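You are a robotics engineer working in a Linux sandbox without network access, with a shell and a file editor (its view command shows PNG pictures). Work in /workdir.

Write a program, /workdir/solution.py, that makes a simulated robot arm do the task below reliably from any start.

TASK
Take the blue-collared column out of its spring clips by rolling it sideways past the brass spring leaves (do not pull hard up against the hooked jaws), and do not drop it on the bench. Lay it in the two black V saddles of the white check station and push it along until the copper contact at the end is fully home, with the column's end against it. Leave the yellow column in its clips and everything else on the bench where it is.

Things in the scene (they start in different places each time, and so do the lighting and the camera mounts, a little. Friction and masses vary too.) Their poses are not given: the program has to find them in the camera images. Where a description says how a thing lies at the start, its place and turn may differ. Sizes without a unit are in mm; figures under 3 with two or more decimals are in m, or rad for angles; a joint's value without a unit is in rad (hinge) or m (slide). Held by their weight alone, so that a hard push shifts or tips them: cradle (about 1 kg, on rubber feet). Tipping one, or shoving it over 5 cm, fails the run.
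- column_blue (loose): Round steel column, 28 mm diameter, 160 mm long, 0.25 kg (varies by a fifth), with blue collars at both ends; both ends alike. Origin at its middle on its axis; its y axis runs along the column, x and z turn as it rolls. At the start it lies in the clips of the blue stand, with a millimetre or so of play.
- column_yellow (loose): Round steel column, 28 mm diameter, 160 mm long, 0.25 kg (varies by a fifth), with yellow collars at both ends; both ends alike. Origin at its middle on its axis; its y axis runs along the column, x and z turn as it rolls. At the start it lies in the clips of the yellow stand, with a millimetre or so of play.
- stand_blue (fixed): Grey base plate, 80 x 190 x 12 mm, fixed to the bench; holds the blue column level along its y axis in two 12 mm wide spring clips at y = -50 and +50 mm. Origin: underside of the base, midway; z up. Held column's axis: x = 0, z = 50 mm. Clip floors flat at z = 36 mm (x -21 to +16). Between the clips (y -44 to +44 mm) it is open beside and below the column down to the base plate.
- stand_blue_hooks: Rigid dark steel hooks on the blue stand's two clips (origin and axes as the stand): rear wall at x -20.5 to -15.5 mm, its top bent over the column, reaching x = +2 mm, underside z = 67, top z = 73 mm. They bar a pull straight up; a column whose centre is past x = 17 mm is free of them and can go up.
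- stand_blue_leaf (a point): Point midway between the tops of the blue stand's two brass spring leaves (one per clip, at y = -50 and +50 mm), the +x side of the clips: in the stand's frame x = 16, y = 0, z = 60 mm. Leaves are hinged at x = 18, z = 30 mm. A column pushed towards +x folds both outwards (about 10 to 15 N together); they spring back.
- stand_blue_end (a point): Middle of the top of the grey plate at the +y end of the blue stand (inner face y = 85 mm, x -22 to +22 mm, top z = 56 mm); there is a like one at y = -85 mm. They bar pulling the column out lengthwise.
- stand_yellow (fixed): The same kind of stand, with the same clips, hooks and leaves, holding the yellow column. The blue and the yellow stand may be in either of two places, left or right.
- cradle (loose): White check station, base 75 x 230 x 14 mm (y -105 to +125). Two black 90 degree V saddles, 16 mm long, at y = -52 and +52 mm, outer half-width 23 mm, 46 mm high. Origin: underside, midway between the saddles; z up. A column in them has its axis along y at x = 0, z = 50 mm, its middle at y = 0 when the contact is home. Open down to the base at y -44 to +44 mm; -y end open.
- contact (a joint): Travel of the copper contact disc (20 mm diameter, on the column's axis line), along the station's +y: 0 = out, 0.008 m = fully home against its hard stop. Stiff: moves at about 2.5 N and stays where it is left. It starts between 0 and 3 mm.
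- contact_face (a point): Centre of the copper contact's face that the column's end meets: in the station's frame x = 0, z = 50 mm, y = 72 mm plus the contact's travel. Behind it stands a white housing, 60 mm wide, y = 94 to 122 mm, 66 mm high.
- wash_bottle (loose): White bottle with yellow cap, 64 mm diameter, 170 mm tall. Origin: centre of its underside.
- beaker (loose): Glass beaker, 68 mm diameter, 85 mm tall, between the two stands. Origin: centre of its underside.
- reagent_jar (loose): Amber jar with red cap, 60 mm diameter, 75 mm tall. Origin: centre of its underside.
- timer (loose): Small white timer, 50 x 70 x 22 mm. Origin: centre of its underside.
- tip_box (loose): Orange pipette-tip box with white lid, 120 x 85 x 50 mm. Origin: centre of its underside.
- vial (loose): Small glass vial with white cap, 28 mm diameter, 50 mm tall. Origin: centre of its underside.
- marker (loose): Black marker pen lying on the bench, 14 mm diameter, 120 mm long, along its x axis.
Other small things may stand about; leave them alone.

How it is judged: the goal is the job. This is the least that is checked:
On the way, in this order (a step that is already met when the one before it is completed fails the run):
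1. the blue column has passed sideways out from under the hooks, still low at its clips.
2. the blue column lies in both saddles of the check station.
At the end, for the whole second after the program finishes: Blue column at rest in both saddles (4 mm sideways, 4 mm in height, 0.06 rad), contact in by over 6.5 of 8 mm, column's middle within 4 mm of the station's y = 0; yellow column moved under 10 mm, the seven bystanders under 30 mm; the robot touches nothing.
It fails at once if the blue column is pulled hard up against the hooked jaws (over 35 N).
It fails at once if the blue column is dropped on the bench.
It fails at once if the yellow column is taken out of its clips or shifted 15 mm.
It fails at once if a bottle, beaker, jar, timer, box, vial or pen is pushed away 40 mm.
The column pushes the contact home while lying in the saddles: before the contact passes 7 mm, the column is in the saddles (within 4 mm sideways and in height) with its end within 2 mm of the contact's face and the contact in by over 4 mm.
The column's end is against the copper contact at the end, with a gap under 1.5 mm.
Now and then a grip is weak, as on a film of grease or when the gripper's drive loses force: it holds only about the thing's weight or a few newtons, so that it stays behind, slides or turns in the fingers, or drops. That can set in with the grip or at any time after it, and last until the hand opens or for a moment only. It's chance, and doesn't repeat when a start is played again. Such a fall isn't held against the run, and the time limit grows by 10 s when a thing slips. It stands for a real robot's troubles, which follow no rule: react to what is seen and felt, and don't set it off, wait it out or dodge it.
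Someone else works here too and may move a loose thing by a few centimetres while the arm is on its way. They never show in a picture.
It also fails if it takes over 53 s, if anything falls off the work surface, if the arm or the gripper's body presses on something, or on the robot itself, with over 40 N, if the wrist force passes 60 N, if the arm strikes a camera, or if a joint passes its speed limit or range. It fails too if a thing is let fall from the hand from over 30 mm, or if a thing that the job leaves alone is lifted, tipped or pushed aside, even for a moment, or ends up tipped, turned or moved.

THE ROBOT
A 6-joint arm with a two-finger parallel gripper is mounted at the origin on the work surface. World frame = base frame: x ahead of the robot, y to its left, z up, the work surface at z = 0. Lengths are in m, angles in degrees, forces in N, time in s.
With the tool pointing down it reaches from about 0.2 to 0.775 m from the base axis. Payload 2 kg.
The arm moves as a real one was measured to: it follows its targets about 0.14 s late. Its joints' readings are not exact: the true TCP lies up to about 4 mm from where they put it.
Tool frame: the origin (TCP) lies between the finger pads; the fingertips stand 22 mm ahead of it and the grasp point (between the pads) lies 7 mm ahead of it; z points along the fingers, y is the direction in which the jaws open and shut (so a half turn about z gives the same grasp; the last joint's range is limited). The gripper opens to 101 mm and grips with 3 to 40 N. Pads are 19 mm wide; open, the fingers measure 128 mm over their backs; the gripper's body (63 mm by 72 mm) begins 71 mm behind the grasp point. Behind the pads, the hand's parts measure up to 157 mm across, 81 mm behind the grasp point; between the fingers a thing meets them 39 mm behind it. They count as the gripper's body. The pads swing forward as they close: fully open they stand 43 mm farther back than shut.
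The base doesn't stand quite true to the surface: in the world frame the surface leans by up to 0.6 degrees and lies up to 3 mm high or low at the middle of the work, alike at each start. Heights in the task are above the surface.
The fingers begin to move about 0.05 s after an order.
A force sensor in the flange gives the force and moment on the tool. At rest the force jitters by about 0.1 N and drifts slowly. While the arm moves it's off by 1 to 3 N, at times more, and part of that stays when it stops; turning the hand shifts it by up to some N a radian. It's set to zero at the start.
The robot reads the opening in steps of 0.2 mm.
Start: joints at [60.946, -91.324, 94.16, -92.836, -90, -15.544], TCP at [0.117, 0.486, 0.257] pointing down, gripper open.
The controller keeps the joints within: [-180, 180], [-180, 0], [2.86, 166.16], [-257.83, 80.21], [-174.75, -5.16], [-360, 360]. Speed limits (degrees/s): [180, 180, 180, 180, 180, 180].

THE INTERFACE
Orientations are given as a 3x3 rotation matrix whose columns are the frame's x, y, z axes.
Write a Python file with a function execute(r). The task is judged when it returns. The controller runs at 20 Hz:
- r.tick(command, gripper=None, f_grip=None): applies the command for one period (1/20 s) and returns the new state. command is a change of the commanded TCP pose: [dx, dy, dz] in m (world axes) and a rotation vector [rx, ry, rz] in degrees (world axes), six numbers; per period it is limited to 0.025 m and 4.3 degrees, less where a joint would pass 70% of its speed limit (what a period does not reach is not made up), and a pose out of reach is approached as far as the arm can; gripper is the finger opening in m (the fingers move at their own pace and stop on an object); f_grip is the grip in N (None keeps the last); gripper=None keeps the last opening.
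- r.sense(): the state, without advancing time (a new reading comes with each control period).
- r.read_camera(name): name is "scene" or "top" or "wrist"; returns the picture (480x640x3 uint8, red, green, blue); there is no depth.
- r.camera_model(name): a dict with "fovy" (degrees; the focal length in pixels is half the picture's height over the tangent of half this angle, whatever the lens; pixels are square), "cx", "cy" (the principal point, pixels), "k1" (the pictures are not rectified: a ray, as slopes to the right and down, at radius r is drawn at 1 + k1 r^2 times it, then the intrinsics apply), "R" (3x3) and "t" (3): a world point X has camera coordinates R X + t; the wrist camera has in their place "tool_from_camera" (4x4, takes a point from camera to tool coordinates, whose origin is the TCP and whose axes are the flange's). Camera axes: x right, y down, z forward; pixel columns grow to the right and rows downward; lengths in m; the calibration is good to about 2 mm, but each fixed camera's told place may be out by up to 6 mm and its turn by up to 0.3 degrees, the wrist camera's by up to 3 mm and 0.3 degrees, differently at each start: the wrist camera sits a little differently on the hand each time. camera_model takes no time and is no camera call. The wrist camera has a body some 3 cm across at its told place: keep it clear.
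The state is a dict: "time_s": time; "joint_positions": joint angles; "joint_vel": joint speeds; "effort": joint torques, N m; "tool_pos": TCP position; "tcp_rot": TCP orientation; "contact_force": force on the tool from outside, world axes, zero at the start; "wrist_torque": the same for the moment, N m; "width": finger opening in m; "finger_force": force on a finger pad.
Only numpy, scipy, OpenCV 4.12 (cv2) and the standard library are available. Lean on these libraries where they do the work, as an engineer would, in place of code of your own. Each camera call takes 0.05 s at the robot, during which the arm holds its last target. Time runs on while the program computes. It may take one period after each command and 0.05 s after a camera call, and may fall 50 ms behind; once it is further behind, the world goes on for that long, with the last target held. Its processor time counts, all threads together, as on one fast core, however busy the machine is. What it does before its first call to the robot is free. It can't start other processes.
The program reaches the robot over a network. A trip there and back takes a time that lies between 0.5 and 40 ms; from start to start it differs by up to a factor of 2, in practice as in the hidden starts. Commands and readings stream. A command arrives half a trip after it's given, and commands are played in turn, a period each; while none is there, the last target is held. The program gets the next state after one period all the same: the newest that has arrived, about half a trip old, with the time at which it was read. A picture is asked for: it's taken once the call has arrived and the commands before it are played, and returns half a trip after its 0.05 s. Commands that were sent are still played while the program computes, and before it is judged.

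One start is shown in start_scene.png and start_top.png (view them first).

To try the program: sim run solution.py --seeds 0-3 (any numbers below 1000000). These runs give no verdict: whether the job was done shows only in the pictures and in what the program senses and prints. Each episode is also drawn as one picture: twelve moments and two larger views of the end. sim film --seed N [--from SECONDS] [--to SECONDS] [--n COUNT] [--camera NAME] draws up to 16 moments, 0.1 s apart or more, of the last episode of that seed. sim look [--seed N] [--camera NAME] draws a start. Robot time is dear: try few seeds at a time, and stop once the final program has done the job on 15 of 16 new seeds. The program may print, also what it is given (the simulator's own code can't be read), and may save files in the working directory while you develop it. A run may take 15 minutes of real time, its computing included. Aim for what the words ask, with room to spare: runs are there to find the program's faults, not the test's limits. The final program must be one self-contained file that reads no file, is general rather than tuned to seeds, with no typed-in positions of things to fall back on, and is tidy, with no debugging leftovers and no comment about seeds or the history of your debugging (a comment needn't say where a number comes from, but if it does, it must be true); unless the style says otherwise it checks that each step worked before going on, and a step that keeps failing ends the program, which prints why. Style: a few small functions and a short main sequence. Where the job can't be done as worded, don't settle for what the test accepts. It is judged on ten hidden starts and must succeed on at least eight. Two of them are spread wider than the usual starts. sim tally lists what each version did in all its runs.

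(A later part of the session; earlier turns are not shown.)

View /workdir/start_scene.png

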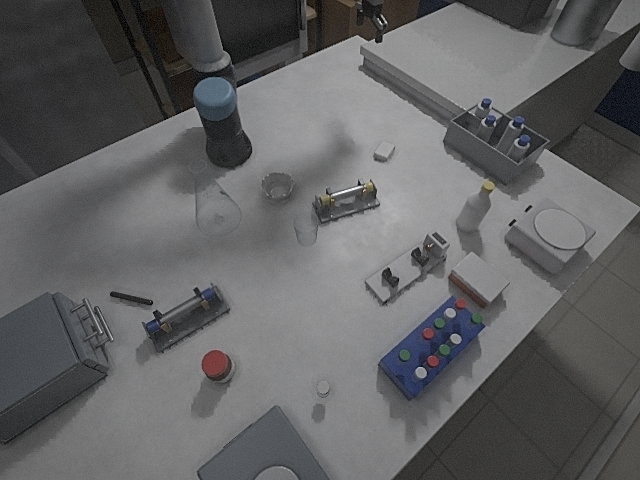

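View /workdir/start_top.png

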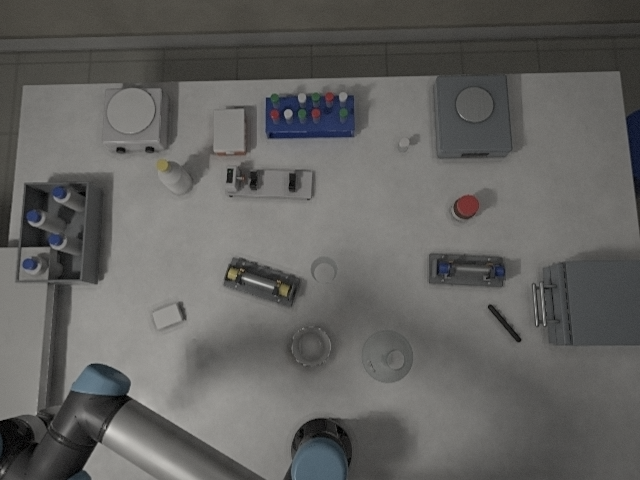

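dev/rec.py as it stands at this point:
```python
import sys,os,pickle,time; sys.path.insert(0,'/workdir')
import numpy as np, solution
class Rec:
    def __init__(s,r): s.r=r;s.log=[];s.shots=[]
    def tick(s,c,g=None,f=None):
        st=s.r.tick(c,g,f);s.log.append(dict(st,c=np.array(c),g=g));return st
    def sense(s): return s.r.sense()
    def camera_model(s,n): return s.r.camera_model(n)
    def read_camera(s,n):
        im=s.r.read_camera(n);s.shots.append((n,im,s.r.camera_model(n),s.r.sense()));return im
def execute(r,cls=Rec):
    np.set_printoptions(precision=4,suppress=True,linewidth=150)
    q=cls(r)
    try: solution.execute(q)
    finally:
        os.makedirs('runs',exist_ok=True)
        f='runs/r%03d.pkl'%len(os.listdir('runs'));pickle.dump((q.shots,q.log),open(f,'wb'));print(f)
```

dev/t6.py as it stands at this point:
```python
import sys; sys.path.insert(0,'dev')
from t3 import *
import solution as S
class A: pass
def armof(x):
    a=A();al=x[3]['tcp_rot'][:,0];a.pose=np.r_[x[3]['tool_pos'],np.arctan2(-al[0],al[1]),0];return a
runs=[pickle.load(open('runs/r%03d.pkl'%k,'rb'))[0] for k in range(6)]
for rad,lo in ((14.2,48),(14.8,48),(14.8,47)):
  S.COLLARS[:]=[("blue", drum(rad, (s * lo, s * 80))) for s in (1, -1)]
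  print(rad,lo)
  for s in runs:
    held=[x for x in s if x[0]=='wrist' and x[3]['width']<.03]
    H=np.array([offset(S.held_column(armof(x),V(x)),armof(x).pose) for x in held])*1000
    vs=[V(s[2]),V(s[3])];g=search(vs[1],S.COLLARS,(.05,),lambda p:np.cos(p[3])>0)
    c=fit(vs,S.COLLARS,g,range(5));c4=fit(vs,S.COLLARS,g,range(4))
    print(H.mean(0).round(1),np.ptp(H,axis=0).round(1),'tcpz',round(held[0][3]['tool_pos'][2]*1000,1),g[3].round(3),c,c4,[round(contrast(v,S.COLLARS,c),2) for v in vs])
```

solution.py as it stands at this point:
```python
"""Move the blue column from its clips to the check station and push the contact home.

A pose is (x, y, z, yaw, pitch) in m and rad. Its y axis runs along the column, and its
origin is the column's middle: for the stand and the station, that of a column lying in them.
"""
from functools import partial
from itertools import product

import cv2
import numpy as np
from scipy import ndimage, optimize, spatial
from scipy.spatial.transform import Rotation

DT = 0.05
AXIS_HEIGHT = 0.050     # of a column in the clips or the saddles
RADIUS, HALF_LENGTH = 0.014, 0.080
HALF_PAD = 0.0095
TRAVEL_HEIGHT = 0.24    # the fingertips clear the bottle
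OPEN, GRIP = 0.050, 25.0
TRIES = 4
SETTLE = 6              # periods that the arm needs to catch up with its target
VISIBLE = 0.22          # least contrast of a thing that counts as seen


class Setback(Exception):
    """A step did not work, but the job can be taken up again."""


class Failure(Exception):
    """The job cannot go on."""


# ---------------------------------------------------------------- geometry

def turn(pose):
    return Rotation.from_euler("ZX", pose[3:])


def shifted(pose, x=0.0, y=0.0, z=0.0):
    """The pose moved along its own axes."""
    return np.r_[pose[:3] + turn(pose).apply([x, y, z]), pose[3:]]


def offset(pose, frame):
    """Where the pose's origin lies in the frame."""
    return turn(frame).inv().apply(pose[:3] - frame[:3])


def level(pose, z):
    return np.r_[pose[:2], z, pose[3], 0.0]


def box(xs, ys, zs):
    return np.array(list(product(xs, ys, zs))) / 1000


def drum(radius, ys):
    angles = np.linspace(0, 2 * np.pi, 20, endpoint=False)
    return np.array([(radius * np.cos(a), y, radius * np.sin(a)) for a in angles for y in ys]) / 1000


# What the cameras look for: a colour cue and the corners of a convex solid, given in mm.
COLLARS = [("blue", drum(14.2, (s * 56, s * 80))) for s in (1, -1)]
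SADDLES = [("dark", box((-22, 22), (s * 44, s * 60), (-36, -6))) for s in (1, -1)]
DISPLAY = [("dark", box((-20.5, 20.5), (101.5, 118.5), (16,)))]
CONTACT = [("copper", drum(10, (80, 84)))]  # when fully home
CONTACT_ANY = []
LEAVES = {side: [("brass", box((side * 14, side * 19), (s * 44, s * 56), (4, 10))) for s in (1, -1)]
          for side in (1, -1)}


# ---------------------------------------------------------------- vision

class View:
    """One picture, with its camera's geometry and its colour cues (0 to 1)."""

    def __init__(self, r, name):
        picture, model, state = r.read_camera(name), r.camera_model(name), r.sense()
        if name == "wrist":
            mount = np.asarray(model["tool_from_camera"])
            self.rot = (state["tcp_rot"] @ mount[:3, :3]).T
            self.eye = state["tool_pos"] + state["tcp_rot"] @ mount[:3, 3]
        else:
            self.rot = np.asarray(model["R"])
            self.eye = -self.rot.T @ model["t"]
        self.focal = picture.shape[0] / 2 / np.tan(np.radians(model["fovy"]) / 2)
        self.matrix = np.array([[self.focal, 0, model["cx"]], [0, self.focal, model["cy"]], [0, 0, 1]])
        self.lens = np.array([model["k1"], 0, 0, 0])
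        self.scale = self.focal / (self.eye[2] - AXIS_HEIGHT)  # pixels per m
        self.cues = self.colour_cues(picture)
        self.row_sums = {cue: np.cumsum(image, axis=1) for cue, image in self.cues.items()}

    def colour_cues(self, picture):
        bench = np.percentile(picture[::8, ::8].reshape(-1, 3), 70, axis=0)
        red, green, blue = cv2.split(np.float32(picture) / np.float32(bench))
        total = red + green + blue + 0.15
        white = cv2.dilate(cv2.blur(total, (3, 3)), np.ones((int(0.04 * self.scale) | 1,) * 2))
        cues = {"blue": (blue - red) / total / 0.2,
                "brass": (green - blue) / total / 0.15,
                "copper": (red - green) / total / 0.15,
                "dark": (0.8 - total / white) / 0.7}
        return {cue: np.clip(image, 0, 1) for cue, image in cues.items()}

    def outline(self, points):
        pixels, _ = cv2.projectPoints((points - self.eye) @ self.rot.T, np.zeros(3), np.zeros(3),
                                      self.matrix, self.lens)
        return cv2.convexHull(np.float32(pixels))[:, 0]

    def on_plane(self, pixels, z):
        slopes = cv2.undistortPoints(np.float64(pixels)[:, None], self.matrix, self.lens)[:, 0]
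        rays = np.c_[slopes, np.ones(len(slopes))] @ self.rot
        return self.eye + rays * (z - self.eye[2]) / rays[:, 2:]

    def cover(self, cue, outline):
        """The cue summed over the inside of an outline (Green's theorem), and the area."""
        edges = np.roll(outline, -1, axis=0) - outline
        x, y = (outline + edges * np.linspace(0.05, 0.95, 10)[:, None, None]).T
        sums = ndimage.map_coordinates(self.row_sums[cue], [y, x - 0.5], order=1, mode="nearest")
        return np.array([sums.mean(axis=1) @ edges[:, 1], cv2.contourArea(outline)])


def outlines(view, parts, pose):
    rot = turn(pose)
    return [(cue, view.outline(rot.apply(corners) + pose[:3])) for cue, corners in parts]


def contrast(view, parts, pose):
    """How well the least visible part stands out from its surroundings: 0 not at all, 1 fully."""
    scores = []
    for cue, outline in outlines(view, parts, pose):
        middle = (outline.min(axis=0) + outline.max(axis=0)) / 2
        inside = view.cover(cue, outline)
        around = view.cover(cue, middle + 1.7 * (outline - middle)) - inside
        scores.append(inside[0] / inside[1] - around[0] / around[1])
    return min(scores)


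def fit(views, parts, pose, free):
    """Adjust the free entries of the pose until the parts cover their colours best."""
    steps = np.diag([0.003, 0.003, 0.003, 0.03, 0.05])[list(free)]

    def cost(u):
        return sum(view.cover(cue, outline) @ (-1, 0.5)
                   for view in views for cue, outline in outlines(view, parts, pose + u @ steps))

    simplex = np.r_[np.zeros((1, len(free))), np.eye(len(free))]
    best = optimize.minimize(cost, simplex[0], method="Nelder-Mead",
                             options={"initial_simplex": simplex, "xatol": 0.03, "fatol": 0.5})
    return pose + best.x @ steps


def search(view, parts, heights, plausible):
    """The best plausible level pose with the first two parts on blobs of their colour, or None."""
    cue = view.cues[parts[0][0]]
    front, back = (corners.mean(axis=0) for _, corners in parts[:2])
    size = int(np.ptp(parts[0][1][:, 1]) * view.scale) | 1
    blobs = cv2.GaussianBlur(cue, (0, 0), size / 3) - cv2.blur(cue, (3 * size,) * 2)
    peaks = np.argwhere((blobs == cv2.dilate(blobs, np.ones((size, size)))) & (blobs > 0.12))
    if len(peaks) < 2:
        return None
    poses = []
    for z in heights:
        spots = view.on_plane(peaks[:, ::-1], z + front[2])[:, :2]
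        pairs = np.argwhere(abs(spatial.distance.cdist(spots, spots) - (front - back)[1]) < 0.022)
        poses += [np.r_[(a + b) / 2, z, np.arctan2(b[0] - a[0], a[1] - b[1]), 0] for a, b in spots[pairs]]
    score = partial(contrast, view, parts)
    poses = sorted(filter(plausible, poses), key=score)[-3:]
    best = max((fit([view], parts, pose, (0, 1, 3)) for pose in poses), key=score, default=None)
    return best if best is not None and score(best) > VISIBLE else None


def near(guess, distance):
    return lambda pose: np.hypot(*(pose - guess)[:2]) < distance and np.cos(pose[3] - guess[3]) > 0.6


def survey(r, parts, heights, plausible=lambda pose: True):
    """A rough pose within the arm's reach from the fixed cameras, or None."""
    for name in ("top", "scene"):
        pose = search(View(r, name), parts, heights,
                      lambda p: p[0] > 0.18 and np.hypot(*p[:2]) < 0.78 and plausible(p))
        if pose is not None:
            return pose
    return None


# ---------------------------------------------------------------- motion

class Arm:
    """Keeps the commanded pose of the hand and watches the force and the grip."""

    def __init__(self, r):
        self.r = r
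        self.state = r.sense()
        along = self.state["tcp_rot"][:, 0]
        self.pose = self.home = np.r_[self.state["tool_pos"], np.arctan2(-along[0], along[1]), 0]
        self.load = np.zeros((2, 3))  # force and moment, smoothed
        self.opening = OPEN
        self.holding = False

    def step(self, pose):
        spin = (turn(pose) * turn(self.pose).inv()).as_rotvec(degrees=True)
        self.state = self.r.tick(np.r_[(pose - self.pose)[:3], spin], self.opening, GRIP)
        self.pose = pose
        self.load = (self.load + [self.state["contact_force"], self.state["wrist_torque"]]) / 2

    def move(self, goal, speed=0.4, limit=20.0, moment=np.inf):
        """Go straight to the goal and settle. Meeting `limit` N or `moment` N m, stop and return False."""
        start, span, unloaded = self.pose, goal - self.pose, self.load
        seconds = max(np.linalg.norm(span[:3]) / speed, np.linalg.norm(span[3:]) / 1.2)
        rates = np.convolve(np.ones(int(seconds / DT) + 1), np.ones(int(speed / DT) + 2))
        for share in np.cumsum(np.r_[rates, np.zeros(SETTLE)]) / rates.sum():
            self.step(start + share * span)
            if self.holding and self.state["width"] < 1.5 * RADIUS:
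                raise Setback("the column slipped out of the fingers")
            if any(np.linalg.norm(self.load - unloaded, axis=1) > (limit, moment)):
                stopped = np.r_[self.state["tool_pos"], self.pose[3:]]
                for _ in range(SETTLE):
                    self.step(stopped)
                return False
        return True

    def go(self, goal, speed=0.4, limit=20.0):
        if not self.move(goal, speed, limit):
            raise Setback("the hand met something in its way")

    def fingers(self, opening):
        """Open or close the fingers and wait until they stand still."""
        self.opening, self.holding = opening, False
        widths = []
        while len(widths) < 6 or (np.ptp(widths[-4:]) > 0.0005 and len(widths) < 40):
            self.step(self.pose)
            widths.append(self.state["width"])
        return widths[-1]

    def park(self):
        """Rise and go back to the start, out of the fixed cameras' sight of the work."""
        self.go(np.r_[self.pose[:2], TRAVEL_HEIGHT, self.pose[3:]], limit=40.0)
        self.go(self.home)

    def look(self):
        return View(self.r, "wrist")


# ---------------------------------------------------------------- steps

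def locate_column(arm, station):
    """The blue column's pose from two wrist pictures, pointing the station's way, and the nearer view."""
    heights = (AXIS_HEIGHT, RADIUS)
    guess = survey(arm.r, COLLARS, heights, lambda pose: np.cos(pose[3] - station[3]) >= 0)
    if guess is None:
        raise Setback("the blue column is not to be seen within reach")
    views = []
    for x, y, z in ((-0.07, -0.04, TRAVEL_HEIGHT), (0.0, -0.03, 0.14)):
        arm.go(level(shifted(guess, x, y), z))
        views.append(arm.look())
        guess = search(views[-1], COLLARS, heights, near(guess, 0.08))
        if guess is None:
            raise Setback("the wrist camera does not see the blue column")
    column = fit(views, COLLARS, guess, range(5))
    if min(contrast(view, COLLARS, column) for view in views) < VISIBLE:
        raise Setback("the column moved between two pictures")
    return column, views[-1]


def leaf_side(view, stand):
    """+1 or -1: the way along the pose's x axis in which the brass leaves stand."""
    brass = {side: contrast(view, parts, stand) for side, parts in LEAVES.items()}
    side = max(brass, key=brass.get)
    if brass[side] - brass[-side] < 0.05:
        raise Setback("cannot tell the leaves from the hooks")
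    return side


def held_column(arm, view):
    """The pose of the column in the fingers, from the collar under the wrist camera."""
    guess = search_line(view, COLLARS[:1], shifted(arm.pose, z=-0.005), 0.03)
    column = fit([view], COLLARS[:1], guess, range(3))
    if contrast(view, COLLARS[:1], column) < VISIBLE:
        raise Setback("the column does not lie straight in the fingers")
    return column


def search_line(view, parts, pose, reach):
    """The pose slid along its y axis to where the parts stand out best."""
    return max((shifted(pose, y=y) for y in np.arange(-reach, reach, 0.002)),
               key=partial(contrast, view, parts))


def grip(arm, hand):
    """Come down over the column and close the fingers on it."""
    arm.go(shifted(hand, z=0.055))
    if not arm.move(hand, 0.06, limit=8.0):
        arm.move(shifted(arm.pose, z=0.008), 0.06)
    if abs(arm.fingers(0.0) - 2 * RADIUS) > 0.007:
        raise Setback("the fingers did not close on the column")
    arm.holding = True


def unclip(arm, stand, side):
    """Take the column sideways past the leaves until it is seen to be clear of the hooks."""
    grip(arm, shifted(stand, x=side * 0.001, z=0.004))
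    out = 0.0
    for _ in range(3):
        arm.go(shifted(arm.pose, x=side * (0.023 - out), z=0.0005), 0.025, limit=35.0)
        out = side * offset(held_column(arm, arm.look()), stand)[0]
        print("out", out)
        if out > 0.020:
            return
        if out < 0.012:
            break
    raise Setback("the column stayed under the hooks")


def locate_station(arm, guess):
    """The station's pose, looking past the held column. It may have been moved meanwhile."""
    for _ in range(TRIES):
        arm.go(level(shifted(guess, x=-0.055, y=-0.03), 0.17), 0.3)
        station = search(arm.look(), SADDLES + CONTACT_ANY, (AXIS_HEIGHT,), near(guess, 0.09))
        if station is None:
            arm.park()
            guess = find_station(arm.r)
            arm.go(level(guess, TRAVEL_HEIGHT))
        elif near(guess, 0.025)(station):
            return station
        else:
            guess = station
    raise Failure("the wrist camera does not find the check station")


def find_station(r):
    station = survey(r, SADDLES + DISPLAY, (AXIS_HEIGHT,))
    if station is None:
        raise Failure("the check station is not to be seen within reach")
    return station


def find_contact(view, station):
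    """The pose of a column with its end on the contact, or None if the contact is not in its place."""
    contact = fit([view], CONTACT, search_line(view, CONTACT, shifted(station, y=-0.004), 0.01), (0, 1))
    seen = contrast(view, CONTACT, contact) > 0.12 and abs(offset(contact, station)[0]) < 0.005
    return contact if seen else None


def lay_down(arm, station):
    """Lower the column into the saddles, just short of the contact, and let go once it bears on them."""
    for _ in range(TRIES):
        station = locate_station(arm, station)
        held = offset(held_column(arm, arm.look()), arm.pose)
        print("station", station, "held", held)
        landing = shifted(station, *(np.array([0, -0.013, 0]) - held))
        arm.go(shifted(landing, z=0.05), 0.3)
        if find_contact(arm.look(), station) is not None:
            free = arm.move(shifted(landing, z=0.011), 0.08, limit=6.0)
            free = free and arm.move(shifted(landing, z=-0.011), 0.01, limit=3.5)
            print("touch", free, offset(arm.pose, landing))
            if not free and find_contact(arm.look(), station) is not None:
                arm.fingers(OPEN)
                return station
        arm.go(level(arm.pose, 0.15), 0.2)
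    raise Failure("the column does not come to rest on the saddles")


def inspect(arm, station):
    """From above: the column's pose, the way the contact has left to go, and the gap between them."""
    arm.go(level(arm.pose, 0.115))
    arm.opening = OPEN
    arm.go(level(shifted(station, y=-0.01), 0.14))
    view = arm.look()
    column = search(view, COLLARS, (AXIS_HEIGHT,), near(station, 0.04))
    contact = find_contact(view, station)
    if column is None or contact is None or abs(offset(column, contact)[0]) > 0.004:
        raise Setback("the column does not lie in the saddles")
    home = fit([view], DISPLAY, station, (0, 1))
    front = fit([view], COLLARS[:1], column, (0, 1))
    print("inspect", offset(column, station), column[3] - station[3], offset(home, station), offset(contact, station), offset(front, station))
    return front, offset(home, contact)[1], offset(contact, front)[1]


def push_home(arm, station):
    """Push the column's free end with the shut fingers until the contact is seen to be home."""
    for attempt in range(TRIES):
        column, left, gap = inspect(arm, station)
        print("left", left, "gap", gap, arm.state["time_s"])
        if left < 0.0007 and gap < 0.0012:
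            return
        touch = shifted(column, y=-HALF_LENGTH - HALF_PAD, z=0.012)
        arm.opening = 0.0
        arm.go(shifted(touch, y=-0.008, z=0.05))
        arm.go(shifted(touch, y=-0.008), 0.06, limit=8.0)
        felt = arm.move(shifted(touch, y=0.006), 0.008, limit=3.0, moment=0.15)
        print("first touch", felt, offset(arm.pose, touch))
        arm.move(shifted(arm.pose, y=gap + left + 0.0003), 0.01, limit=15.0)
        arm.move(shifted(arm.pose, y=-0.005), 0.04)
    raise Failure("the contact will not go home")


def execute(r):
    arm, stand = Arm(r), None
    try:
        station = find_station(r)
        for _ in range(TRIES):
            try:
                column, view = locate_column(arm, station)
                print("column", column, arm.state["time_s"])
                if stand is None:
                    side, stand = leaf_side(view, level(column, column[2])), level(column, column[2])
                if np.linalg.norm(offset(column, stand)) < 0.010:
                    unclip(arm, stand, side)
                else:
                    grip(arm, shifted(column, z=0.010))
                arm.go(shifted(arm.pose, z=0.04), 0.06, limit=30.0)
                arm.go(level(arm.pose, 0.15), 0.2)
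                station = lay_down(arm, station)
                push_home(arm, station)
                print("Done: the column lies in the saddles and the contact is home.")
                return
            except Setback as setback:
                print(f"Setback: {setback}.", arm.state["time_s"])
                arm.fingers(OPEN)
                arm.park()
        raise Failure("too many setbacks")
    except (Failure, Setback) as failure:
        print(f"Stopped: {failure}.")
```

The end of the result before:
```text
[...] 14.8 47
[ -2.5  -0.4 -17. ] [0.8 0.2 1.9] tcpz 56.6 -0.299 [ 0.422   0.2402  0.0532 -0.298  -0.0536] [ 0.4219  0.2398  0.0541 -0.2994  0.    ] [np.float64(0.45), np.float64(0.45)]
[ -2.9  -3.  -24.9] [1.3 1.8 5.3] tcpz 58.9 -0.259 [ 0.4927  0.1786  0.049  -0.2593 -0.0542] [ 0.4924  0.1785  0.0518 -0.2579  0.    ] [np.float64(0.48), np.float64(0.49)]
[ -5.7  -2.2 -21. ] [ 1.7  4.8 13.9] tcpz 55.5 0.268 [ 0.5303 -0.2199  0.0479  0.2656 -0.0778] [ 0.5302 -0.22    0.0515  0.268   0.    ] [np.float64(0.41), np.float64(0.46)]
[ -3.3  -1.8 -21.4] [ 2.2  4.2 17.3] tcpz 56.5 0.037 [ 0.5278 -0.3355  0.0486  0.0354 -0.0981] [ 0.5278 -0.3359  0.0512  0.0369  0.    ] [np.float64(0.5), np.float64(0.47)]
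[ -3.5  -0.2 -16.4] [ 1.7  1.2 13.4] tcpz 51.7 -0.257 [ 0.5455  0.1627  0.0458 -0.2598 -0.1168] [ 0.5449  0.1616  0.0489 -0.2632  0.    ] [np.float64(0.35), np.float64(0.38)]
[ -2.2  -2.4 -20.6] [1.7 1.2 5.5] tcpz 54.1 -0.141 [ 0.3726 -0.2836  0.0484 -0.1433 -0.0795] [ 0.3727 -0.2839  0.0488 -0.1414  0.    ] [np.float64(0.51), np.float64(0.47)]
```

```bash
cd /workdir; python3 - <<'E'
s=open('solution.py').read()
a=s.index('    def cover');b=s.index('def outlines')
s=s[:a]+'''    def cover(self, cue, outline):
        """The cue summed over the inside of a convex outline, row by row, and the area."""
        (x, y), (dx, dy) = outline.T, (np.roll(outline, -1, axis=0) - outline).T
        rows = y.min() + np.ptp(y) * (np.arange(100) + 0.5) / 100
        crossings = x + (rows[:, None] - y) * dx / np.where(dy == 0, 1, dy)
        ends = np.array([crossings[:, dy < 0].max(axis=1), crossings[:, dy > 0].min(axis=1)])
        sums = ndimage.map_coordinates(self.row_sums[cue], [[rows, rows], ends - 0.5], order=1, mode="nearest")
        return np.ptp(y) * np.mean([sums[1] - sums[0], ends[1] - ends[0]], axis=1)


'''+s[b:]
s=s.replace('return cv2.convexHull(np.float32(pixels))[:, 0]','return np.float64(cv2.convexHull(np.float32(pixels))[:, 0])')
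open('solution.py','w').write(s)
E
sed -i 's/((14.2,48),(14.8,48),(14.8,47))/((14.2,48),(14.2,50),(14.5,56),(14.5,49))/' dev/t6.py; python3 dev/t6.py
```

```text
14.2 48
[ -2.4  -1.6 -15.6] [0.2 0.5 1.2] tcpz 56.6 -0.297 [ 0.4222  0.2402  0.0537 -0.2964 -0.058 ] [ 0.4222  0.2398  0.0552 -0.2979  0.    ] [np.float64(0.47), np.float64(0.48)]
[ -2.4  -3.1 -20.9] [0.4 0.4 1.4] tcpz 58.9 -0.26 [ 0.4927  0.1788  0.0512 -0.2586 -0.0471] [ 0.4924  0.1787  0.0533 -0.2565  0.    ] [np.float64(0.52), np.float64(0.51)]
[ -5.4  -3.  -18.8] [0.5 0.5 1.7] tcpz 55.5 0.264 [ 0.5302 -0.2199  0.0498  0.264  -0.0692] [ 0.5302 -0.2202  0.0522  0.263   0.    ] [np.float64(0.44), np.float64(0.48)]
[ -2.8  -3.5 -18. ] [0.8 0.5 2.4] tcpz 56.5 0.037 [ 0.528  -0.3353  0.0507  0.0377 -0.0719] [ 0.5279 -0.3357  0.0531  0.037   0.    ] [np.float64(0.53), np.float64(0.5)]
[ -3.7  -1.6 -17.2] [0.6 0.9 3.9] tcpz 51.7 -0.267 [ 0.5451  0.1616  0.0478 -0.2636 -0.0719] [ 0.5451  0.1614  0.0503 -0.2655  0.    ] [np.float64(0.39), np.float64(0.41)]
[ -2.   -3.5 -19.3] [1.2 0.9 3.6] tcpz 54.1 -0.141 [ 0.3726 -0.2835  0.0483 -0.1394 -0.0557] [ 0.3725 -0.2837  0.0501 -0.1371  0.    ] [np.float64(0.52), np.float64(0.5)]
14.2 50
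[-1.4 -1.6 -9.4] [0.4 0.5 2. ] tcpz 56.6 -0.299 [ 0.4222  0.24    0.0538 -0.2971 -0.0648] [ 0.4221  0.2395  0.0556 -0.298   0.    ] [np.float64(0.5), np.float64(0.5)]
[ -1.5  -3.  -14.4] [0.5 0.  0.5] tcpz 58.9 -0.261 [ 0.4925  0.1786  0.051  -0.26   -0.0739] [ 0.4926  0.1785  0.0539 -0.26    0.    ] [np.float64(0.57), np.float64(0.54)]
[ -4.3  -2.9 -12.2] [0.5 0.6 2.6] tcpz 55.5 0.267 [ 0.5303 -0.2202  0.0495  0.2627 -0.079 ] [ 0.5304 -0.2205  0.0523  0.2626  0.    ] [np.float64(0.47), np.float64(0.51)]
[ -1.9  -3.5 -11.9] [1.  0.5 2.7] tcpz 56.5 0.037 [ 0.528  -0.3357  0.0511  0.0364 -0.0816] [ 0.528  -0.336   0.0532  0.0373  0.    ] [np.float64(0.58), np.float64(0.53)]
[ -2.7  -1.5 -10.8] [0.7 0.7 3. ] tcpz 51.7 -0.266 [ 0.5451  0.1614  0.048  -0.2645 -0.0763] [ 0.5451  0.1612  0.0504 -0.2666  0.    ] [np.float64(0.42), np.float64(0.43)]
[ -1.1  -3.3 -12.5] [1.8 0.9 4.3] tcpz 54.1 -0.143 [ 0.3728 -0.2836  0.0476 -0.1416 -0.083 ] [ 0.3725 -0.284   0.0499 -0.1393  0.    ] [np.float64(0.56), np.float64(0.53)]
14.5 56
[ 0.7 -1.6  3.2] [0.6 0.6 6.2] tcpz 56.6 -0.3 [ 0.4222  0.24    0.0531 -0.2963 -0.0672] [ 0.4222  0.2397  0.0553 -0.2972  0.    ] [np.float64(0.58), np.float64(0.58)]
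[ 0.3 -3.1 -2.9] [0.9 0.6 6.6] tcpz 58.9 -0.258 [ 0.4928  0.1789  0.0512 -0.2574 -0.0444] [ 0.4927  0.1787  0.0534 -0.2582  0.    ] [np.float64(0.62), np.float64(0.61)]
[-1.7 -3.8  2. ] [1.9 2.5 9.8] tcpz 55.5 0.268 [ 0.5306 -0.22    0.0487  0.2648 -0.0851] [ 0.5305 -0.2201  0.0524  0.2648  0.    ] [np.float64(0.53), np.float64(0.58)]
[-0.  -4.3  0.2] [1.  2.1 7.6] tcpz 56.5 0.035 [ 0.5281 -0.3353  0.0503  0.0379 -0.0623] [ 0.5282 -0.3357  0.0531  0.0366  0.    ] [np.float64(0.62), np.float64(0.61)]
[-1.2 -3.6 -1.5] [ 1.8  4.  12.2] tcpz 51.7 -0.266 [ 0.545   0.1612  0.0469 -0.2617 -0.1125] [ 0.545   0.1613  0.0509 -0.2649  0.    ] [np.float64(0.49), np.float64(0.5)]
[ 0.6 -3.5 -1.2] [ 1.3  1.2 10. ] tcpz 54.1 -0.142 [ 0.3728 -0.2834  0.0483 -0.1383 -0.0425] [ 0.3729 -0.2836  0.0499 -0.1388  0.    ] [np.float64(0.61), np.float64(0.59)]
14.5 49
[ -2.   -1.7 -13.7] [0.5 0.3 1.1] tcpz 56.6 -0.299 [ 0.4221  0.2402  0.0532 -0.2973 -0.0639] [ 0.4219  0.2398  0.0549 -0.2982  0.    ] [np.float64(0.48), np.float64(0.48)]
[ -2.1  -3.3 -19.3] [0.5 0.1 0.8] tcpz 58.9 -0.259 [ 0.4926  0.1787  0.0505 -0.2591 -0.0647] [ 0.4925  0.1786  0.0529 -0.2573  0.    ] [np.float64(0.53), np.float64(0.51)]
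[ -5.   -3.2 -17.1] [0.5 0.2 1.1] tcpz 55.5 0.267 [ 0.5302 -0.22    0.0489  0.2637 -0.0789] [ 0.5303 -0.2202  0.0522  0.2645  0.    ] [np.float64(0.45), np.float64(0.49)]
[ -2.6  -3.8 -16.6] [1.  0.6 3. ] tcpz 56.5 0.036 [ 0.528  -0.3355  0.0497  0.0381 -0.0859] [ 0.5279 -0.3357  0.0528  0.0384  0.    ] [np.float64(0.54), np.float64(0.51)]
[ -3.3  -1.6 -15.1] [0.7 0.8 3.2] tcpz 51.7 -0.263 [ 0.545   0.1616  0.0469 -0.2646 -0.0824] [ 0.5449  0.1613  0.0498 -0.2646  0.    ] [np.float64(0.39), np.float64(0.41)]
[ -1.7  -3.5 -17. ] [1.8 0.8 4. ] tcpz 54.1 -0.142 [ 0.3728 -0.2835  0.0467 -0.1427 -0.0747] [ 0.3726 -0.2837  0.0497 -0.1385  0.    ] [np.float64(0.52), np.float64(0.5)]
```

```bash
cd /workdir; cat > solution.py <<'E'
"""Move the blue column from its clips to the check station and push the contact home.

A pose is (x, y, z, yaw, pitch) in m and rad, with its y axis along the column. The pose of the
stand, the station or the contact is that of a column lying in it or against it. The hand's pose
is the TCP's, fingers down, jaws along x and the wrist camera towards +y.
"""
from functools import partial
from itertools import product

import cv2
import numpy as np
from scipy import ndimage, optimize, spatial
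from scipy.spatial.transform import Rotation

DT = 0.05
SETTLE = 6                    # periods that the arm needs to catch up with its target
AXIS_HEIGHT = 0.050           # of a column in the clips or in the saddles
RADIUS, HALF_LENGTH = 0.014, 0.080
HALF_PAD = 0.0095
TRAVEL_HEIGHT = 0.24
CARRY_HEIGHT = 0.205          # the column clears the wash bottle
OPEN, GRIP = 0.045, 25.0
GRIP_DEPTH = 0.005            # the column's axis lies this far beyond the TCP
VISIBLE = 0.2                 # least contrast of a thing that counts as seen
TRIES = 4


class Setback(Exception):
    """A step did not work, but the job can be taken up again."""


class Failure(Exception):
    """The job cannot go on."""


# ---------------------------------------------------------------- geometry

def turn(pose):
    return Rotation.from_euler("ZX", pose[3:])


def shifted(pose, x=0.0, y=0.0, z=0.0):
    """The pose moved along its own axes."""
    return np.r_[pose[:3] + turn(pose).apply([x, y, z]), pose[3:]]


def offset(pose, frame):
    """Where the pose's origin lies in the frame."""
    return turn(frame).inv().apply(pose[:3] - frame[:3])


def level(pose, z):
    return np.r_[pose[:2], z, pose[3], 0.0]


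def near(guess, distance):
    """A test for poses that lie close to the guess and point about the same way."""
    return lambda pose: np.hypot(*(pose - guess)[:2]) < distance and np.cos(pose[3] - guess[3]) > 0.8


def box(xs, ys, zs):
    return np.array(list(product(xs, ys, zs))) / 1000


def drum(radius, ys):
    angles = np.linspace(0, 2 * np.pi, 20, endpoint=False)
    return np.array([(radius * np.cos(a), y, radius * np.sin(a)) for a in angles for y in ys]) / 1000


# The parts that the cameras look for: a colour cue and a convex solid, sized in mm.
COLLARS = [("blue", drum(14.2, (end * 51.5, end * 79.5))) for end in (1, -1)]
SADDLES = [("dark", box((-22, 22), (end * 44, end * 60), (-36, -6))) for end in (1, -1)]
DISPLAY = [("dark", box((-20.5, 20.5), (101.5, 118.5), (16,)))]
CONTACT = [("copper", drum(10, (80, 84)))]
LEAVES = {side: [("brass", box((side * 14, side * 19), (end * 44, end * 56), (4, 10))) for end in (1, -1)]
          for side in (1, -1)}


# ---------------------------------------------------------------- vision

class View:
    """One picture, with its camera's geometry and its colour cues (0 to 1)."""

    def __init__(self, r, name="wrist"):
        picture, model, state = r.read_camera(name), r.camera_model(name), r.sense()
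        if name == "wrist":
            mount = np.asarray(model["tool_from_camera"])
            self.rot = (state["tcp_rot"] @ mount[:3, :3]).T
            self.eye = state["tool_pos"] + state["tcp_rot"] @ mount[:3, 3]
        else:
            self.rot = np.asarray(model["R"])
            self.eye = -self.rot.T @ model["t"]
        focal = picture.shape[0] / 2 / np.tan(np.radians(model["fovy"]) / 2)
        self.matrix = np.array([[focal, 0, model["cx"]], [0, focal, model["cy"]], [0, 0, 1]])
        self.lens = np.array([model["k1"], 0, 0, 0])
        self.scale = focal / (self.eye[2] - AXIS_HEIGHT)  # pixels per m
        self.cues = self.colour_cues(picture)
        self.row_sums = {cue: np.cumsum(image, axis=1) for cue, image in self.cues.items()}

    def colour_cues(self, picture):
        bench = np.percentile(picture[::8, ::8].reshape(-1, 3), 70, axis=0)
        red, green, blue = cv2.split(np.float32(picture) / np.float32(bench))
        total = red + green + blue + 0.15
        brightest = cv2.dilate(cv2.blur(total, (3, 3)), np.ones((int(0.04 * self.scale) | 1,) * 2))
        cues = {"blue": (blue - red) / total / 0.2,
                "brass": (green - blue) / total / 0.15,
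                "copper": (red - green) / total / 0.15,
                "dark": (0.8 - total / brightest) / 0.7}
        return {cue: np.clip(image, 0, 1) for cue, image in cues.items()}

    def outline(self, corners, pose):
        points = (turn(pose).apply(corners) + pose[:3] - self.eye) @ self.rot.T
        pixels, _ = cv2.projectPoints(points, np.zeros(3), np.zeros(3), self.matrix, self.lens)
        return np.float64(cv2.convexHull(np.float32(pixels))[:, 0])

    def on_plane(self, pixels, z):
        slopes = cv2.undistortPoints(np.float64(pixels)[:, None], self.matrix, self.lens)[:, 0]
        rays = np.c_[slopes, np.ones(len(slopes))] @ self.rot
        return self.eye + rays * (z - self.eye[2]) / rays[:, 2:]

    def cover(self, cue, outline):
        """The cue summed over the inside of a convex outline, to a fraction of a pixel, and the area."""
        (x, y), (dx, dy) = outline.T, (np.roll(outline, -1, axis=0) - outline).T
        rows = y.min() + np.ptp(y) * (np.arange(100) + 0.5) / 100
        crossings = x + (rows[:, None] - y) * dx / np.where(dy == 0, 1, dy)
        ends = np.array([crossings[:, dy < 0].max(axis=1), crossings[:, dy > 0].min(axis=1)])
        sums = ndimage.map_coordinates(self.row_sums[cue], [[rows, rows], ends - 0.5], order=1, mode="nearest")
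        return np.ptp(y) * np.mean([sums[1] - sums[0], ends[1] - ends[0]], axis=1)


def contrast(view, parts, pose):
    """How well the least visible part stands out from its surroundings: 0 not at all, 1 fully."""
    scores = []
    for cue, corners in parts:
        outline = view.outline(corners, pose)
        middle = (outline.min(axis=0) + outline.max(axis=0)) / 2
        inside = view.cover(cue, outline)
        around = view.cover(cue, middle + 1.7 * (outline - middle)) - inside
        scores.append(inside[0] / inside[1] - around[0] / around[1])
    return min(scores)


def fit(views, parts, pose, free):
    """Adjust the free entries of the pose until the parts cover their colours best."""
    steps = np.diag([0.003, 0.003, 0.003, 0.03, 0.05])[list(free)]

    def cost(u):
        return sum(view.cover(cue, view.outline(corners, pose + u @ steps)) @ (-1, 0.5)
                   for view in views for cue, corners in parts)

    simplex = np.r_[np.zeros((1, len(free))), np.eye(len(free))]
    best = optimize.minimize(cost, simplex[0], method="Nelder-Mead",
                             options={"initial_simplex": simplex, "xatol": 0.03, "fatol": 0.5})
    return pose + best.x @ steps


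def slide(view, parts, pose, reach, free=(0, 1)):
    """Fit parts that lie somewhere along the pose's y axis."""
    starts = [shifted(pose, y=y) for y in np.arange(-reach, reach, 0.002)]
    return fit([view], parts, max(starts, key=partial(contrast, view, parts)), free)


def search(view, parts, plausible, heights=(AXIS_HEIGHT,)):
    """The best plausible level pose with the first two parts on blobs of their colour, or None."""
    (cue, front), (_, back) = parts[:2]
    size = int(np.ptp(front[:, 1]) * view.scale) | 1
    blobs = cv2.GaussianBlur(view.cues[cue], (0, 0), size / 3) - cv2.blur(view.cues[cue], (3 * size,) * 2)
    peaks = np.argwhere((blobs == cv2.dilate(blobs, np.ones((size, size)))) & (blobs > 0.1))
    if len(peaks) < 2:
        return None
    poses, spacing = [], np.mean(front[:, 1] - back[:, 1])
    for z in heights:
        spots = view.on_plane(peaks[:, ::-1], z + front[:, 2].mean())[:, :2]
        pairs = np.argwhere(abs(spatial.distance.cdist(spots, spots) - spacing) < 0.022)
        poses += [np.r_[(a + b) / 2, z, np.arctan2(b[0] - a[0], a[1] - b[1]), 0] for a, b in spots[pairs]]
    score = partial(contrast, view, parts)
    poses = sorted(filter(plausible, poses), key=score)[-3:]
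    best = max((fit([view], parts, pose, (0, 1, 3)) for pose in poses), key=score, default=None)
    return best if best is not None and score(best) > VISIBLE else None


def survey(r, what, parts, heights=(AXIS_HEIGHT,)):
    """A rough pose within the arm's reach, from the fixed cameras."""
    for name in ("top", "scene"):
        pose = search(View(r, name), parts, lambda p: p[0] > 0.18 and np.hypot(*p[:2]) < 0.79, heights)
        if pose is not None:
            return pose
    raise Setback(f"the {what} is not to be seen within reach")


def leaf_side(view, stand):
    """+1 or -1: the way along the stand pose's x axis in which the brass leaves stand."""
    lead = contrast(view, LEAVES[1], stand) - contrast(view, LEAVES[-1], stand)
    if abs(lead) < 0.04:
        raise Setback("cannot tell the leaves from the hooks")
    return np.sign(lead)


def held_column(view, hand):
    """The column in the fingers, placed by the collar under the wrist camera, or None."""
    column = slide(view, COLLARS[:1], shifted(hand, z=-GRIP_DEPTH), 0.03, free=(0, 1, 2))
    return column if contrast(view, COLLARS[:1], column) > VISIBLE else None


def find_contact(view, station):
    """The contact's pose, or None if it is not where the station's pose puts it."""
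    contact = slide(view, CONTACT, shifted(station, y=-0.003), 0.01)
    seen = contrast(view, CONTACT, contact) > VISIBLE / 2 and abs(offset(contact, station)[0]) < 0.005
    return contact if seen else None


# ---------------------------------------------------------------- motion

class Arm:
    """Keeps the hand's commanded pose, and watches the wrist's load and the grip."""

    def __init__(self, r):
        self.r = r
        self.state = r.sense()
        self.pose = self.home = self.measured()
        self.load = np.zeros((2, 3))  # force and moment, smoothed
        self.opening, self.holding = OPEN, False

    def measured(self):
        x, y, z = self.state["tcp_rot"][:, 0]
        return np.r_[self.state["tool_pos"], np.arctan2(-x, y), np.arcsin(z)]

    def step(self, pose):
        spin = (turn(pose) * turn(self.pose).inv()).as_rotvec(degrees=True)
        self.state = self.r.tick(np.r_[(pose - self.pose)[:3], spin], self.opening, GRIP)
        self.pose = pose
        self.load = (self.load + [self.state["contact_force"], self.state["wrist_torque"]]) / 2

    def path(self, goal, speed):
        """A pose per period: a straight line with soft ends, kept off the robot's base."""
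        if np.linalg.norm((self.measured() - self.pose)[:3]) > 0.004:  # the controller cut a move short
            self.pose = self.measured()
        span = goal - self.pose
        span[3] = (span[3] + np.pi) % (2 * np.pi) - np.pi
        seconds = max(np.linalg.norm(span[:3]) / speed, np.linalg.norm(span[3:]) / 1.0)
        rates = np.convolve(np.ones(int(seconds / DT) + 1), np.ones(int(speed / DT) + 2))
        poses = self.pose + np.outer(np.cumsum(np.r_[rates, np.zeros(SETTLE)]) / rates.sum(), span)
        radii = np.hypot(poses[:, :1], poses[:, 1:2])
        poses[:, :2] *= np.maximum(1, min(0.36, radii[0, 0], radii[-1, 0]) / radii)
        return poses

    def feel(self, goal, speed, force, moment=np.inf):
        """Move to the goal. If the load changes by `force` N or `moment` N m, stop and return True."""
        before = self.load
        for pose in self.path(goal, speed):
            self.step(pose)
            if self.holding and self.state["width"] < 1.5 * RADIUS:
                self.holding = False
                raise Setback("the column slipped out of the fingers")
            if any(np.linalg.norm(self.load - before, axis=1) > (force, moment)):
                here = self.measured()
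                for _ in range(SETTLE):
                    self.step(np.r_[here[:3], pose[3:]])
                return True
        return False

    def go(self, goal, speed=0.35, force=20.0):
        if self.feel(goal, speed, force):
            raise Setback("the hand met something in its way")

    def fingers(self, opening):
        """Open or close the fingers; returns the width at which they come to rest."""
        self.opening, self.holding = opening, False
        widths = []
        while len(widths) < 6 or (np.ptp(widths[-4:]) > 0.0005 and len(widths) < 40):
            self.step(self.pose)
            widths.append(self.state["width"])
        return widths[-1]

    def park(self):
        """Rise and go back to the start, out of the fixed cameras' way."""
        self.go(np.r_[self.pose[:2], TRAVEL_HEIGHT, self.pose[3:]], force=40.0)
        self.go(self.home)


# ---------------------------------------------------------------- steps

def locate_column(arm, station):
    """The blue column's pose, pointing the station's way, from two wrist pictures; and the nearer one."""
    heights, views = (AXIS_HEIGHT, RADIUS), []
    column = survey(arm.r, "blue column", COLLARS, heights)
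    column[3] += np.pi * np.round((station[3] - column[3]) / np.pi)
    for x, y, z in ((-0.07, -0.04, TRAVEL_HEIGHT), (0.0, -0.03, 0.14)):
        arm.go(level(shifted(column, x, y), z))
        views.append(View(arm.r))
        column = search(views[-1], COLLARS, near(column, 0.08), heights)
        if column is None:
            raise Setback("the wrist camera does not see the blue column")
    column = fit(views, COLLARS, column, range(5))
    if min(contrast(view, COLLARS, column) for view in views) < VISIBLE:
        raise Setback("the column moved between two pictures")
    return column, views[-1]


def grip(arm, hand, speed):
    """Come down over the column and close the fingers on it."""
    arm.go(shifted(hand, z=0.045))
    if arm.feel(hand, speed, force=6.0):
        arm.go(shifted(arm.pose, z=0.004), speed, force=40.0)  # the pads swing forward as they close
    if abs(arm.fingers(0.0) - 2 * RADIUS) > 0.007:
        raise Setback("the fingers did not close on the column")
    arm.holding = True


def unclip(arm, column, stand, side):
    """Take the column sideways past the leaves until it is seen to be clear of the hooks."""
    start = level(shifted(column, x=side * 0.001), column[2] + GRIP_DEPTH)
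    grip(arm, start, 0.05)
    out = side * offset(column, stand)[0]
    for _ in range(2):
        arm.go(shifted(arm.pose, x=side * (0.024 - out), z=0.0005), 0.025, force=35.0)
        column = held_column(View(arm.r), arm.pose)
        out = 0.0 if column is None else side * offset(column, stand)[0]
        print("DBG out", out, arm.state["width"], arm.state["finger_force"])
        if out > 0.020:
            return
        if out < 0.014:
            break
    arm.feel(start, 0.04, force=25.0)
    raise Setback("the column stayed under the hooks")


def locate_station(arm, guess):
    """The station's pose, looking past the held column: someone may have moved it."""
    for _ in range(TRIES):
        arm.go(level(shifted(guess, x=-0.065, y=-0.035), CARRY_HEIGHT), 0.25)
        station = search(View(arm.r), SADDLES, near(guess, 0.07))
        if station is None:
            arm.park()
            station = survey(arm.r, "check station", SADDLES + DISPLAY)
        elif near(guess, 0.02)(station):
            return station
        guess = station
    raise Failure("the wrist camera does not find the check station")


def lay_down(arm, station):
    """Lower the column into the saddles, just short of the contact, and let go there."""
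    for _ in range(TRIES):
        station = locate_station(arm, station)
        column = held_column(View(arm.r), arm.pose)
        x, y, z = (0.0, 0.0, -0.03) if column is None else offset(column, arm.pose)
        print("DBG station", station, "held", np.array([x, y, z]), arm.state["time_s"])
        landing = shifted(station, -x, -y - 0.0125, GRIP_DEPTH)
        margin = 0.010 + abs(z + GRIP_DEPTH)  # more if the column has slid or turned in the fingers
        arm.go(shifted(landing, z=margin + 0.035), 0.25)
        if find_contact(View(arm.r), station) is not None:
            if not arm.feel(shifted(landing, z=margin), 0.06, force=6.0):
                arm.feel(shifted(landing, z=-0.010), 0.01, force=3.5)
            print("DBG touch", offset(arm.pose, landing))
            if offset(arm.pose, landing)[2] > 0.009:  # one end may have touched first: press it level
                arm.feel(landing, 0.012, force=10.0)
                print("DBG pressed", offset(arm.pose, landing))
            if find_contact(View(arm.r), station) is not None:
                arm.fingers(OPEN)
                return station
        arm.go(level(arm.pose, CARRY_HEIGHT), 0.2, force=30.0)
    raise Failure("the contact is not seen ahead of the column")


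def inspect(arm, station):
    """The poses of the column, the contact and the station, from above."""
    arm.go(level(arm.pose, 0.11))
    arm.opening = OPEN
    arm.go(level(shifted(station, y=-0.01), 0.14))
    view = View(arm.r)
    column, contact = search(view, COLLARS, near(station, 0.04)), find_contact(view, station)
    if column is None or contact is None or abs(offset(column, contact)[0]) > 0.004:
        raise Setback("the column does not lie in the saddles")
    print("DBG inspect", offset(column, station), column[3] - station[3], offset(fit([view], DISPLAY, station, (0, 1)), station))
    return fit([view], COLLARS[:1], column, (0, 1)), contact, fit([view], DISPLAY, station, (0, 1))


def push_home(arm, station):
    """Push on the column's free end with the shut fingers until the contact is seen to be home."""
    for speed in (0.01, 0.08, 0.08, None):  # if the station slid, a brisker push has its inertia to help
        column, contact, station = inspect(arm, station)
        gap, travel_left = offset(contact, column)[1], offset(station, contact)[1]
        print("DBG left", travel_left, "gap", gap, arm.state["time_s"])
        if travel_left < 0.0007 and gap < 0.0012:
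            return
        if speed is None:
            raise Failure("the contact will not go home")
        behind = shifted(column, y=-HALF_LENGTH - HALF_PAD - 0.006, z=0.013)
        arm.opening = 0.0
        arm.go(shifted(behind, z=0.04))
        arm.go(behind, 0.04, force=6.0)
        arm.feel(shifted(behind, y=0.013), 0.008, force=3.0, moment=0.12)
        print("DBG first touch", offset(arm.pose, behind))
        arm.feel(shifted(arm.pose, y=gap + travel_left + 0.0007), speed, force=15.0)
        arm.go(shifted(arm.pose, y=-0.005), 0.04, force=30.0)


def start_over(arm, setback):
    print(f"Setback: {setback}.")
    if arm.holding and arm.pose[2] > AXIS_HEIGHT + 0.03:
        raise Failure("the column is held too high to let go")
    arm.fingers(OPEN)
    arm.park()


def do_job(arm):
    station, stand = survey(arm.r, "check station", SADDLES + DISPLAY), None
    for _ in range(TRIES):
        try:
            column, view = locate_column(arm, station)
            print("DBG column", column, arm.state["time_s"])
            if stand is None:
                side = leaf_side(view, level(column, column[2]))
                stand = level(column, column[2])
            if np.linalg.norm(offset(column, stand)) < 0.018:
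                unclip(arm, column, stand, side)
            else:
                grip(arm, shifted(column, z=2 * GRIP_DEPTH), 0.02)  # it slipped and lies somewhere else
            arm.go(shifted(arm.pose, z=0.03), 0.045, force=30.0)
            arm.go(level(arm.pose, CARRY_HEIGHT), 0.2)
            station = lay_down(arm, station)
            return push_home(arm, station)
        except Setback as setback:
            start_over(arm, setback)
    raise Failure("too many setbacks")


def execute(r):
    try:
        do_job(Arm(r))
        print("Done: the column lies in the saddles and the contact is home.")
    except (Setback, Failure) as reason:
        print(f"Stopped: {reason}.")
E
sim run dev/rec.py --seeds 4-9
```

```text
seed 4: ran (27.06 s, 0.5 s of it while the program computed)
  peaks (forces smoothed over 0.04 s; joint_speed as a share of its limit): {'wrist_N': 15.04, 'joint_speed': 0.26}
  printed:
    DBG column [ 0.545   0.1616  0.0488 -0.2647 -0.1079] 3.5
    DBG out 0.022080217595995252 0.027 22.58174031972885
    DBG station [ 0.6403 -0.1147  0.05    0.1156  0.    ] held [-0.0022 -0.0014 -0.0088] 11.7
    DBG touch [-0.0001  0.     -0.0015]
    DBG inspect [-0.0001 -0.0119  0.    ] 0.0024808649332465904 [-0.     -0.0005  0.    ]
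    DBG left 0.004579232751201268 gap 0.006832352053862358 18.0583
    DBG first touch [0.     0.0064 0.    ]
    DBG inspect [-0.0003  0.0001  0.    ] -0.0019785830146765576 [0.0004 0.0006 0.    ]
    DBG left -0.0006818952096748488 gap 0.0011529818572849316 25.6167
    Done: the column lies in the saddles and the contact is home.
    runs/r006.pkl
seed 5: ran (28.27 s, 0.66 s of it while the program computed)
  peaks (forces smoothed over 0.04 s; joint_speed as a share of its limit): {'wrist_N': 13.71, 'joint_speed': 0.46}
  printed:
    DBG column [ 0.3727 -0.2833  0.0487 -0.1435 -0.1098] 4.65
    DBG out 0.023504224637198156 0.027 23.342445194721222
    DBG station [0.6295 0.1148 0.05   0.0223 0.    ] held [-0.0005 -0.0026 -0.007 ] 13.2333
    DBG touch [-0.0001 -0.0003  0.0015]
    DBG inspect [-0.0008 -0.0123  0.    ] 0.00569575080172002 [-0.0006  0.0008  0.    ]
    DBG left 0.0071240304324278825 gap 0.005878202777204351 19.2167
    DBG first touch [0.0001 0.0049 0.0001]
    DBG inspect [0.0005 0.0001 0.    ] 0.005344747533044435 [0.0001 0.0006 0.    ]
    DBG left -0.0008316494968612343 gap 0.0011461341771790844 26.8333
    Done: the column lies in the saddles and the contact is home.
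    runs/r007.pkl
seed 6: ran (39.72 s, 0.62 s of it while the program computed)
  peaks (forces smoothed over 0.04 s; joint_speed as a share of its limit): {'wrist_N': 17.0, 'joint_speed': 0.27}
  printed:
    DBG column [ 0.5485  0.2989  0.0551 -0.0845 -0.1037] 3.3167
    DBG out 0.022845031965805444 0.0268 23.39428871870041
    DBG station [ 0.5332 -0.0382  0.05    0.0679  0.    ] held [-0.0004 -0.0015 -0.0073] 11.7417
    DBG touch [0.     0.     0.0032]
    DBG inspect [-0.0011 -0.013   0.    ] 0.0070652197315183435 [-0.0008  0.001   0.    ]
    DBG left 0.008130292459525032 gap 0.005371151786897944 17.525
    DBG first touch [-0.      0.0069  0.    ]
    DBG inspect [-0.0002 -0.0002  0.    ] 0.005600885283878199 [0.0001 0.0019 0.    ]
    DBG left 0.00017533151269455874 gap 0.0014727934514199444 25.3417
    DBG first touch [-0.      0.0065  0.    ]
    DBG inspect [-0.0003 -0.0007  0.    ] 0.006485475582627881 [-0.0003  0.0014  0.    ]
    DBG left 0.00020299267267450557 gap 0.0014573763028780222 31.8083
    DBG first touch [-0.      0.0065 -0.    ]
    DBG inspect [ 0.0002 -0.0006  0.    ] 0.0005708445112790755 [0.     0.0015 0.    ]
    DBG left 0.0001647146201383511 gap 0.0014312931224825334 38.275
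    Stopped: the contact will not go home.
    runs/r009.pkl
seed 7: ran (39.86 s, 0.57 s of it while the program computed)
  peaks (forces smoothed over 0.04 s; joint_speed as a share of its limit): {'wrist_N': 16.05, 'joint_speed': 0.37}
  printed:
    DBG column [ 0.4807 -0.1518  0.0529 -0.173  -0.0971] 4.1917
    DBG out 0.022763453400044563 0.027 22.433510720729828
    DBG station [ 0.6329  0.0268  0.05   -0.1783  0.    ] held [-0.0018 -0.002  -0.0078] 11.775
    DBG touch [ 0.0002 -0.      0.0048]
    DBG inspect [ 0.0005 -0.0133  0.    ] -0.00538021929236121 [-0.0005  0.001   0.    ]
    DBG left 0.00758916144299738 gap 0.006305361609888465 17.4583
    DBG first touch [0.     0.0076 0.    ]
    DBG inspect [ 0.0011 -0.      0.    ] -0.0017892447779572496 [0.0002 0.0019 0.    ]
    DBG left -0.00010978642348735647 gap 0.0014545204148006903 25.425
    DBG first touch [-0.      0.0069  0.    ]
    DBG inspect [ 0.001  -0.0009  0.    ] -0.0002864881693180332 [0.0001 0.0009 0.    ]
    DBG left -0.0003535645141240304 gap 0.0015880321693158678 31.8917
    DBG first touch [0.     0.0071 0.    ]
    DBG inspect [ 0.001  -0.0006  0.    ] 0.0007312991813214764 [-0.0002  0.0014  0.    ]
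    DBG left -9.712521226934403e-05 gap 0.0014030880157168526 38.4083
    Stopped: the contact will not go home.
    runs/r008.pkl
seed 8: ran (26.83 s, 0.58 s of it while the program computed)
  peaks (forces smoothed over 0.04 s; joint_speed as a share of its limit): {'wrist_N': 14.48, 'joint_speed': 0.33}; upsets: ['cradle was moved 16 mm at 11.3 s']
  printed:
    DBG column [ 0.5023  0.382   0.0554  0.1559 -0.0893] 3.1417
    DBG out 0.021429496846661514 0.027 22.784891724586487
    DBG station [0.6217 0.0027 0.05   0.2311 0.    ] held [-0.0024 -0.001  -0.0071] 11.875
    DBG touch [-0.0002 -0.      0.0049]
    DBG inspect [-0.002  -0.0127  0.    ] 0.009993696239979366 [-0.0021  0.0005  0.    ]
    DBG left 0.007995298536640827 gap 0.005075896973769961 17.5167
    DBG first touch [0.     0.0073 0.    ]
    DBG inspect [ 0.0001 -0.      0.    ] 0.006996019576082646 [-0.      0.0015  0.    ]
    DBG left -6.968728037012917e-05 gap 0.0011933004826254114 25.375
    Done: the column lies in the saddles and the contact is home.
    runs/r010.pkl
seed 9: ran (41.78 s, 0.72 s of it while the program computed)
  peaks (forces smoothed over 0.04 s; joint_speed as a share of its limit): {'wrist_N': 13.51, 'joint_speed': 0.41}; upsets: ['cradle was moved 22 mm at 12.5 s']
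  printed:
    DBG column [ 0.537  -0.3071  0.0496  0.1577 -0.0891] 4.6917
    DBG out 0.02377471022280337 0.027 22.822661697864532
    DBG station [ 0.6687 -0.0133  0.05   -0.1431  0.    ] held [-0.0007 -0.0028 -0.0087] 13.6917
    DBG touch [-0.0002  0.      0.0025]
    DBG inspect [-0.0012 -0.0119  0.    ] 0.005056373477626469 [-0.0014  0.001   0.    ]
    DBG left 0.0060794742907002205 gap 0.006657146118288138 19.6833
    DBG first touch [0.     0.0072 0.    ]
    DBG inspect [0.0004 0.0009 0.    ] 0.001394165792475116 [0.0002 0.0024 0.    ]
    DBG left -0.0002542441718073759 gap 0.0014076220377896758 27.5
    DBG first touch [0.    0.006 0.   ]
    DBG inspect [ 0.0002 -0.0003  0.    ] -5.807873150712184e-05 [-0.0001  0.0014  0.    ]
    DBG left -4.6140396057597284e-05 gap 0.0014427503183993607 33.9167
    DBG first touch [0.    0.006 0.   ]
    DBG inspect [ 0.0003 -0.0003  0.    ] 0.0005320548682484216 [0.0002 0.0014 0.    ]
    DBG left 2.583411561787811e-05 gap 0.0013578354256104446 40.325
    Stopped: the contact will not go home.
    runs/r011.pkl
seed 4 drawn, picture: /workdir/pics/film_15_4.png
seed 5 drawn, picture: /workdir/pics/film_15_5.png
seed 6 drawn, picture: /workdir/pics/film_15_6.png
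seed 7 drawn, picture: /workdir/pics/film_15_7.png
seed 8 drawn, picture: /workdir/pics/film_15_8.png
seed 9 drawn, picture: /workdir/pics/film_15_9.png
6 run
```

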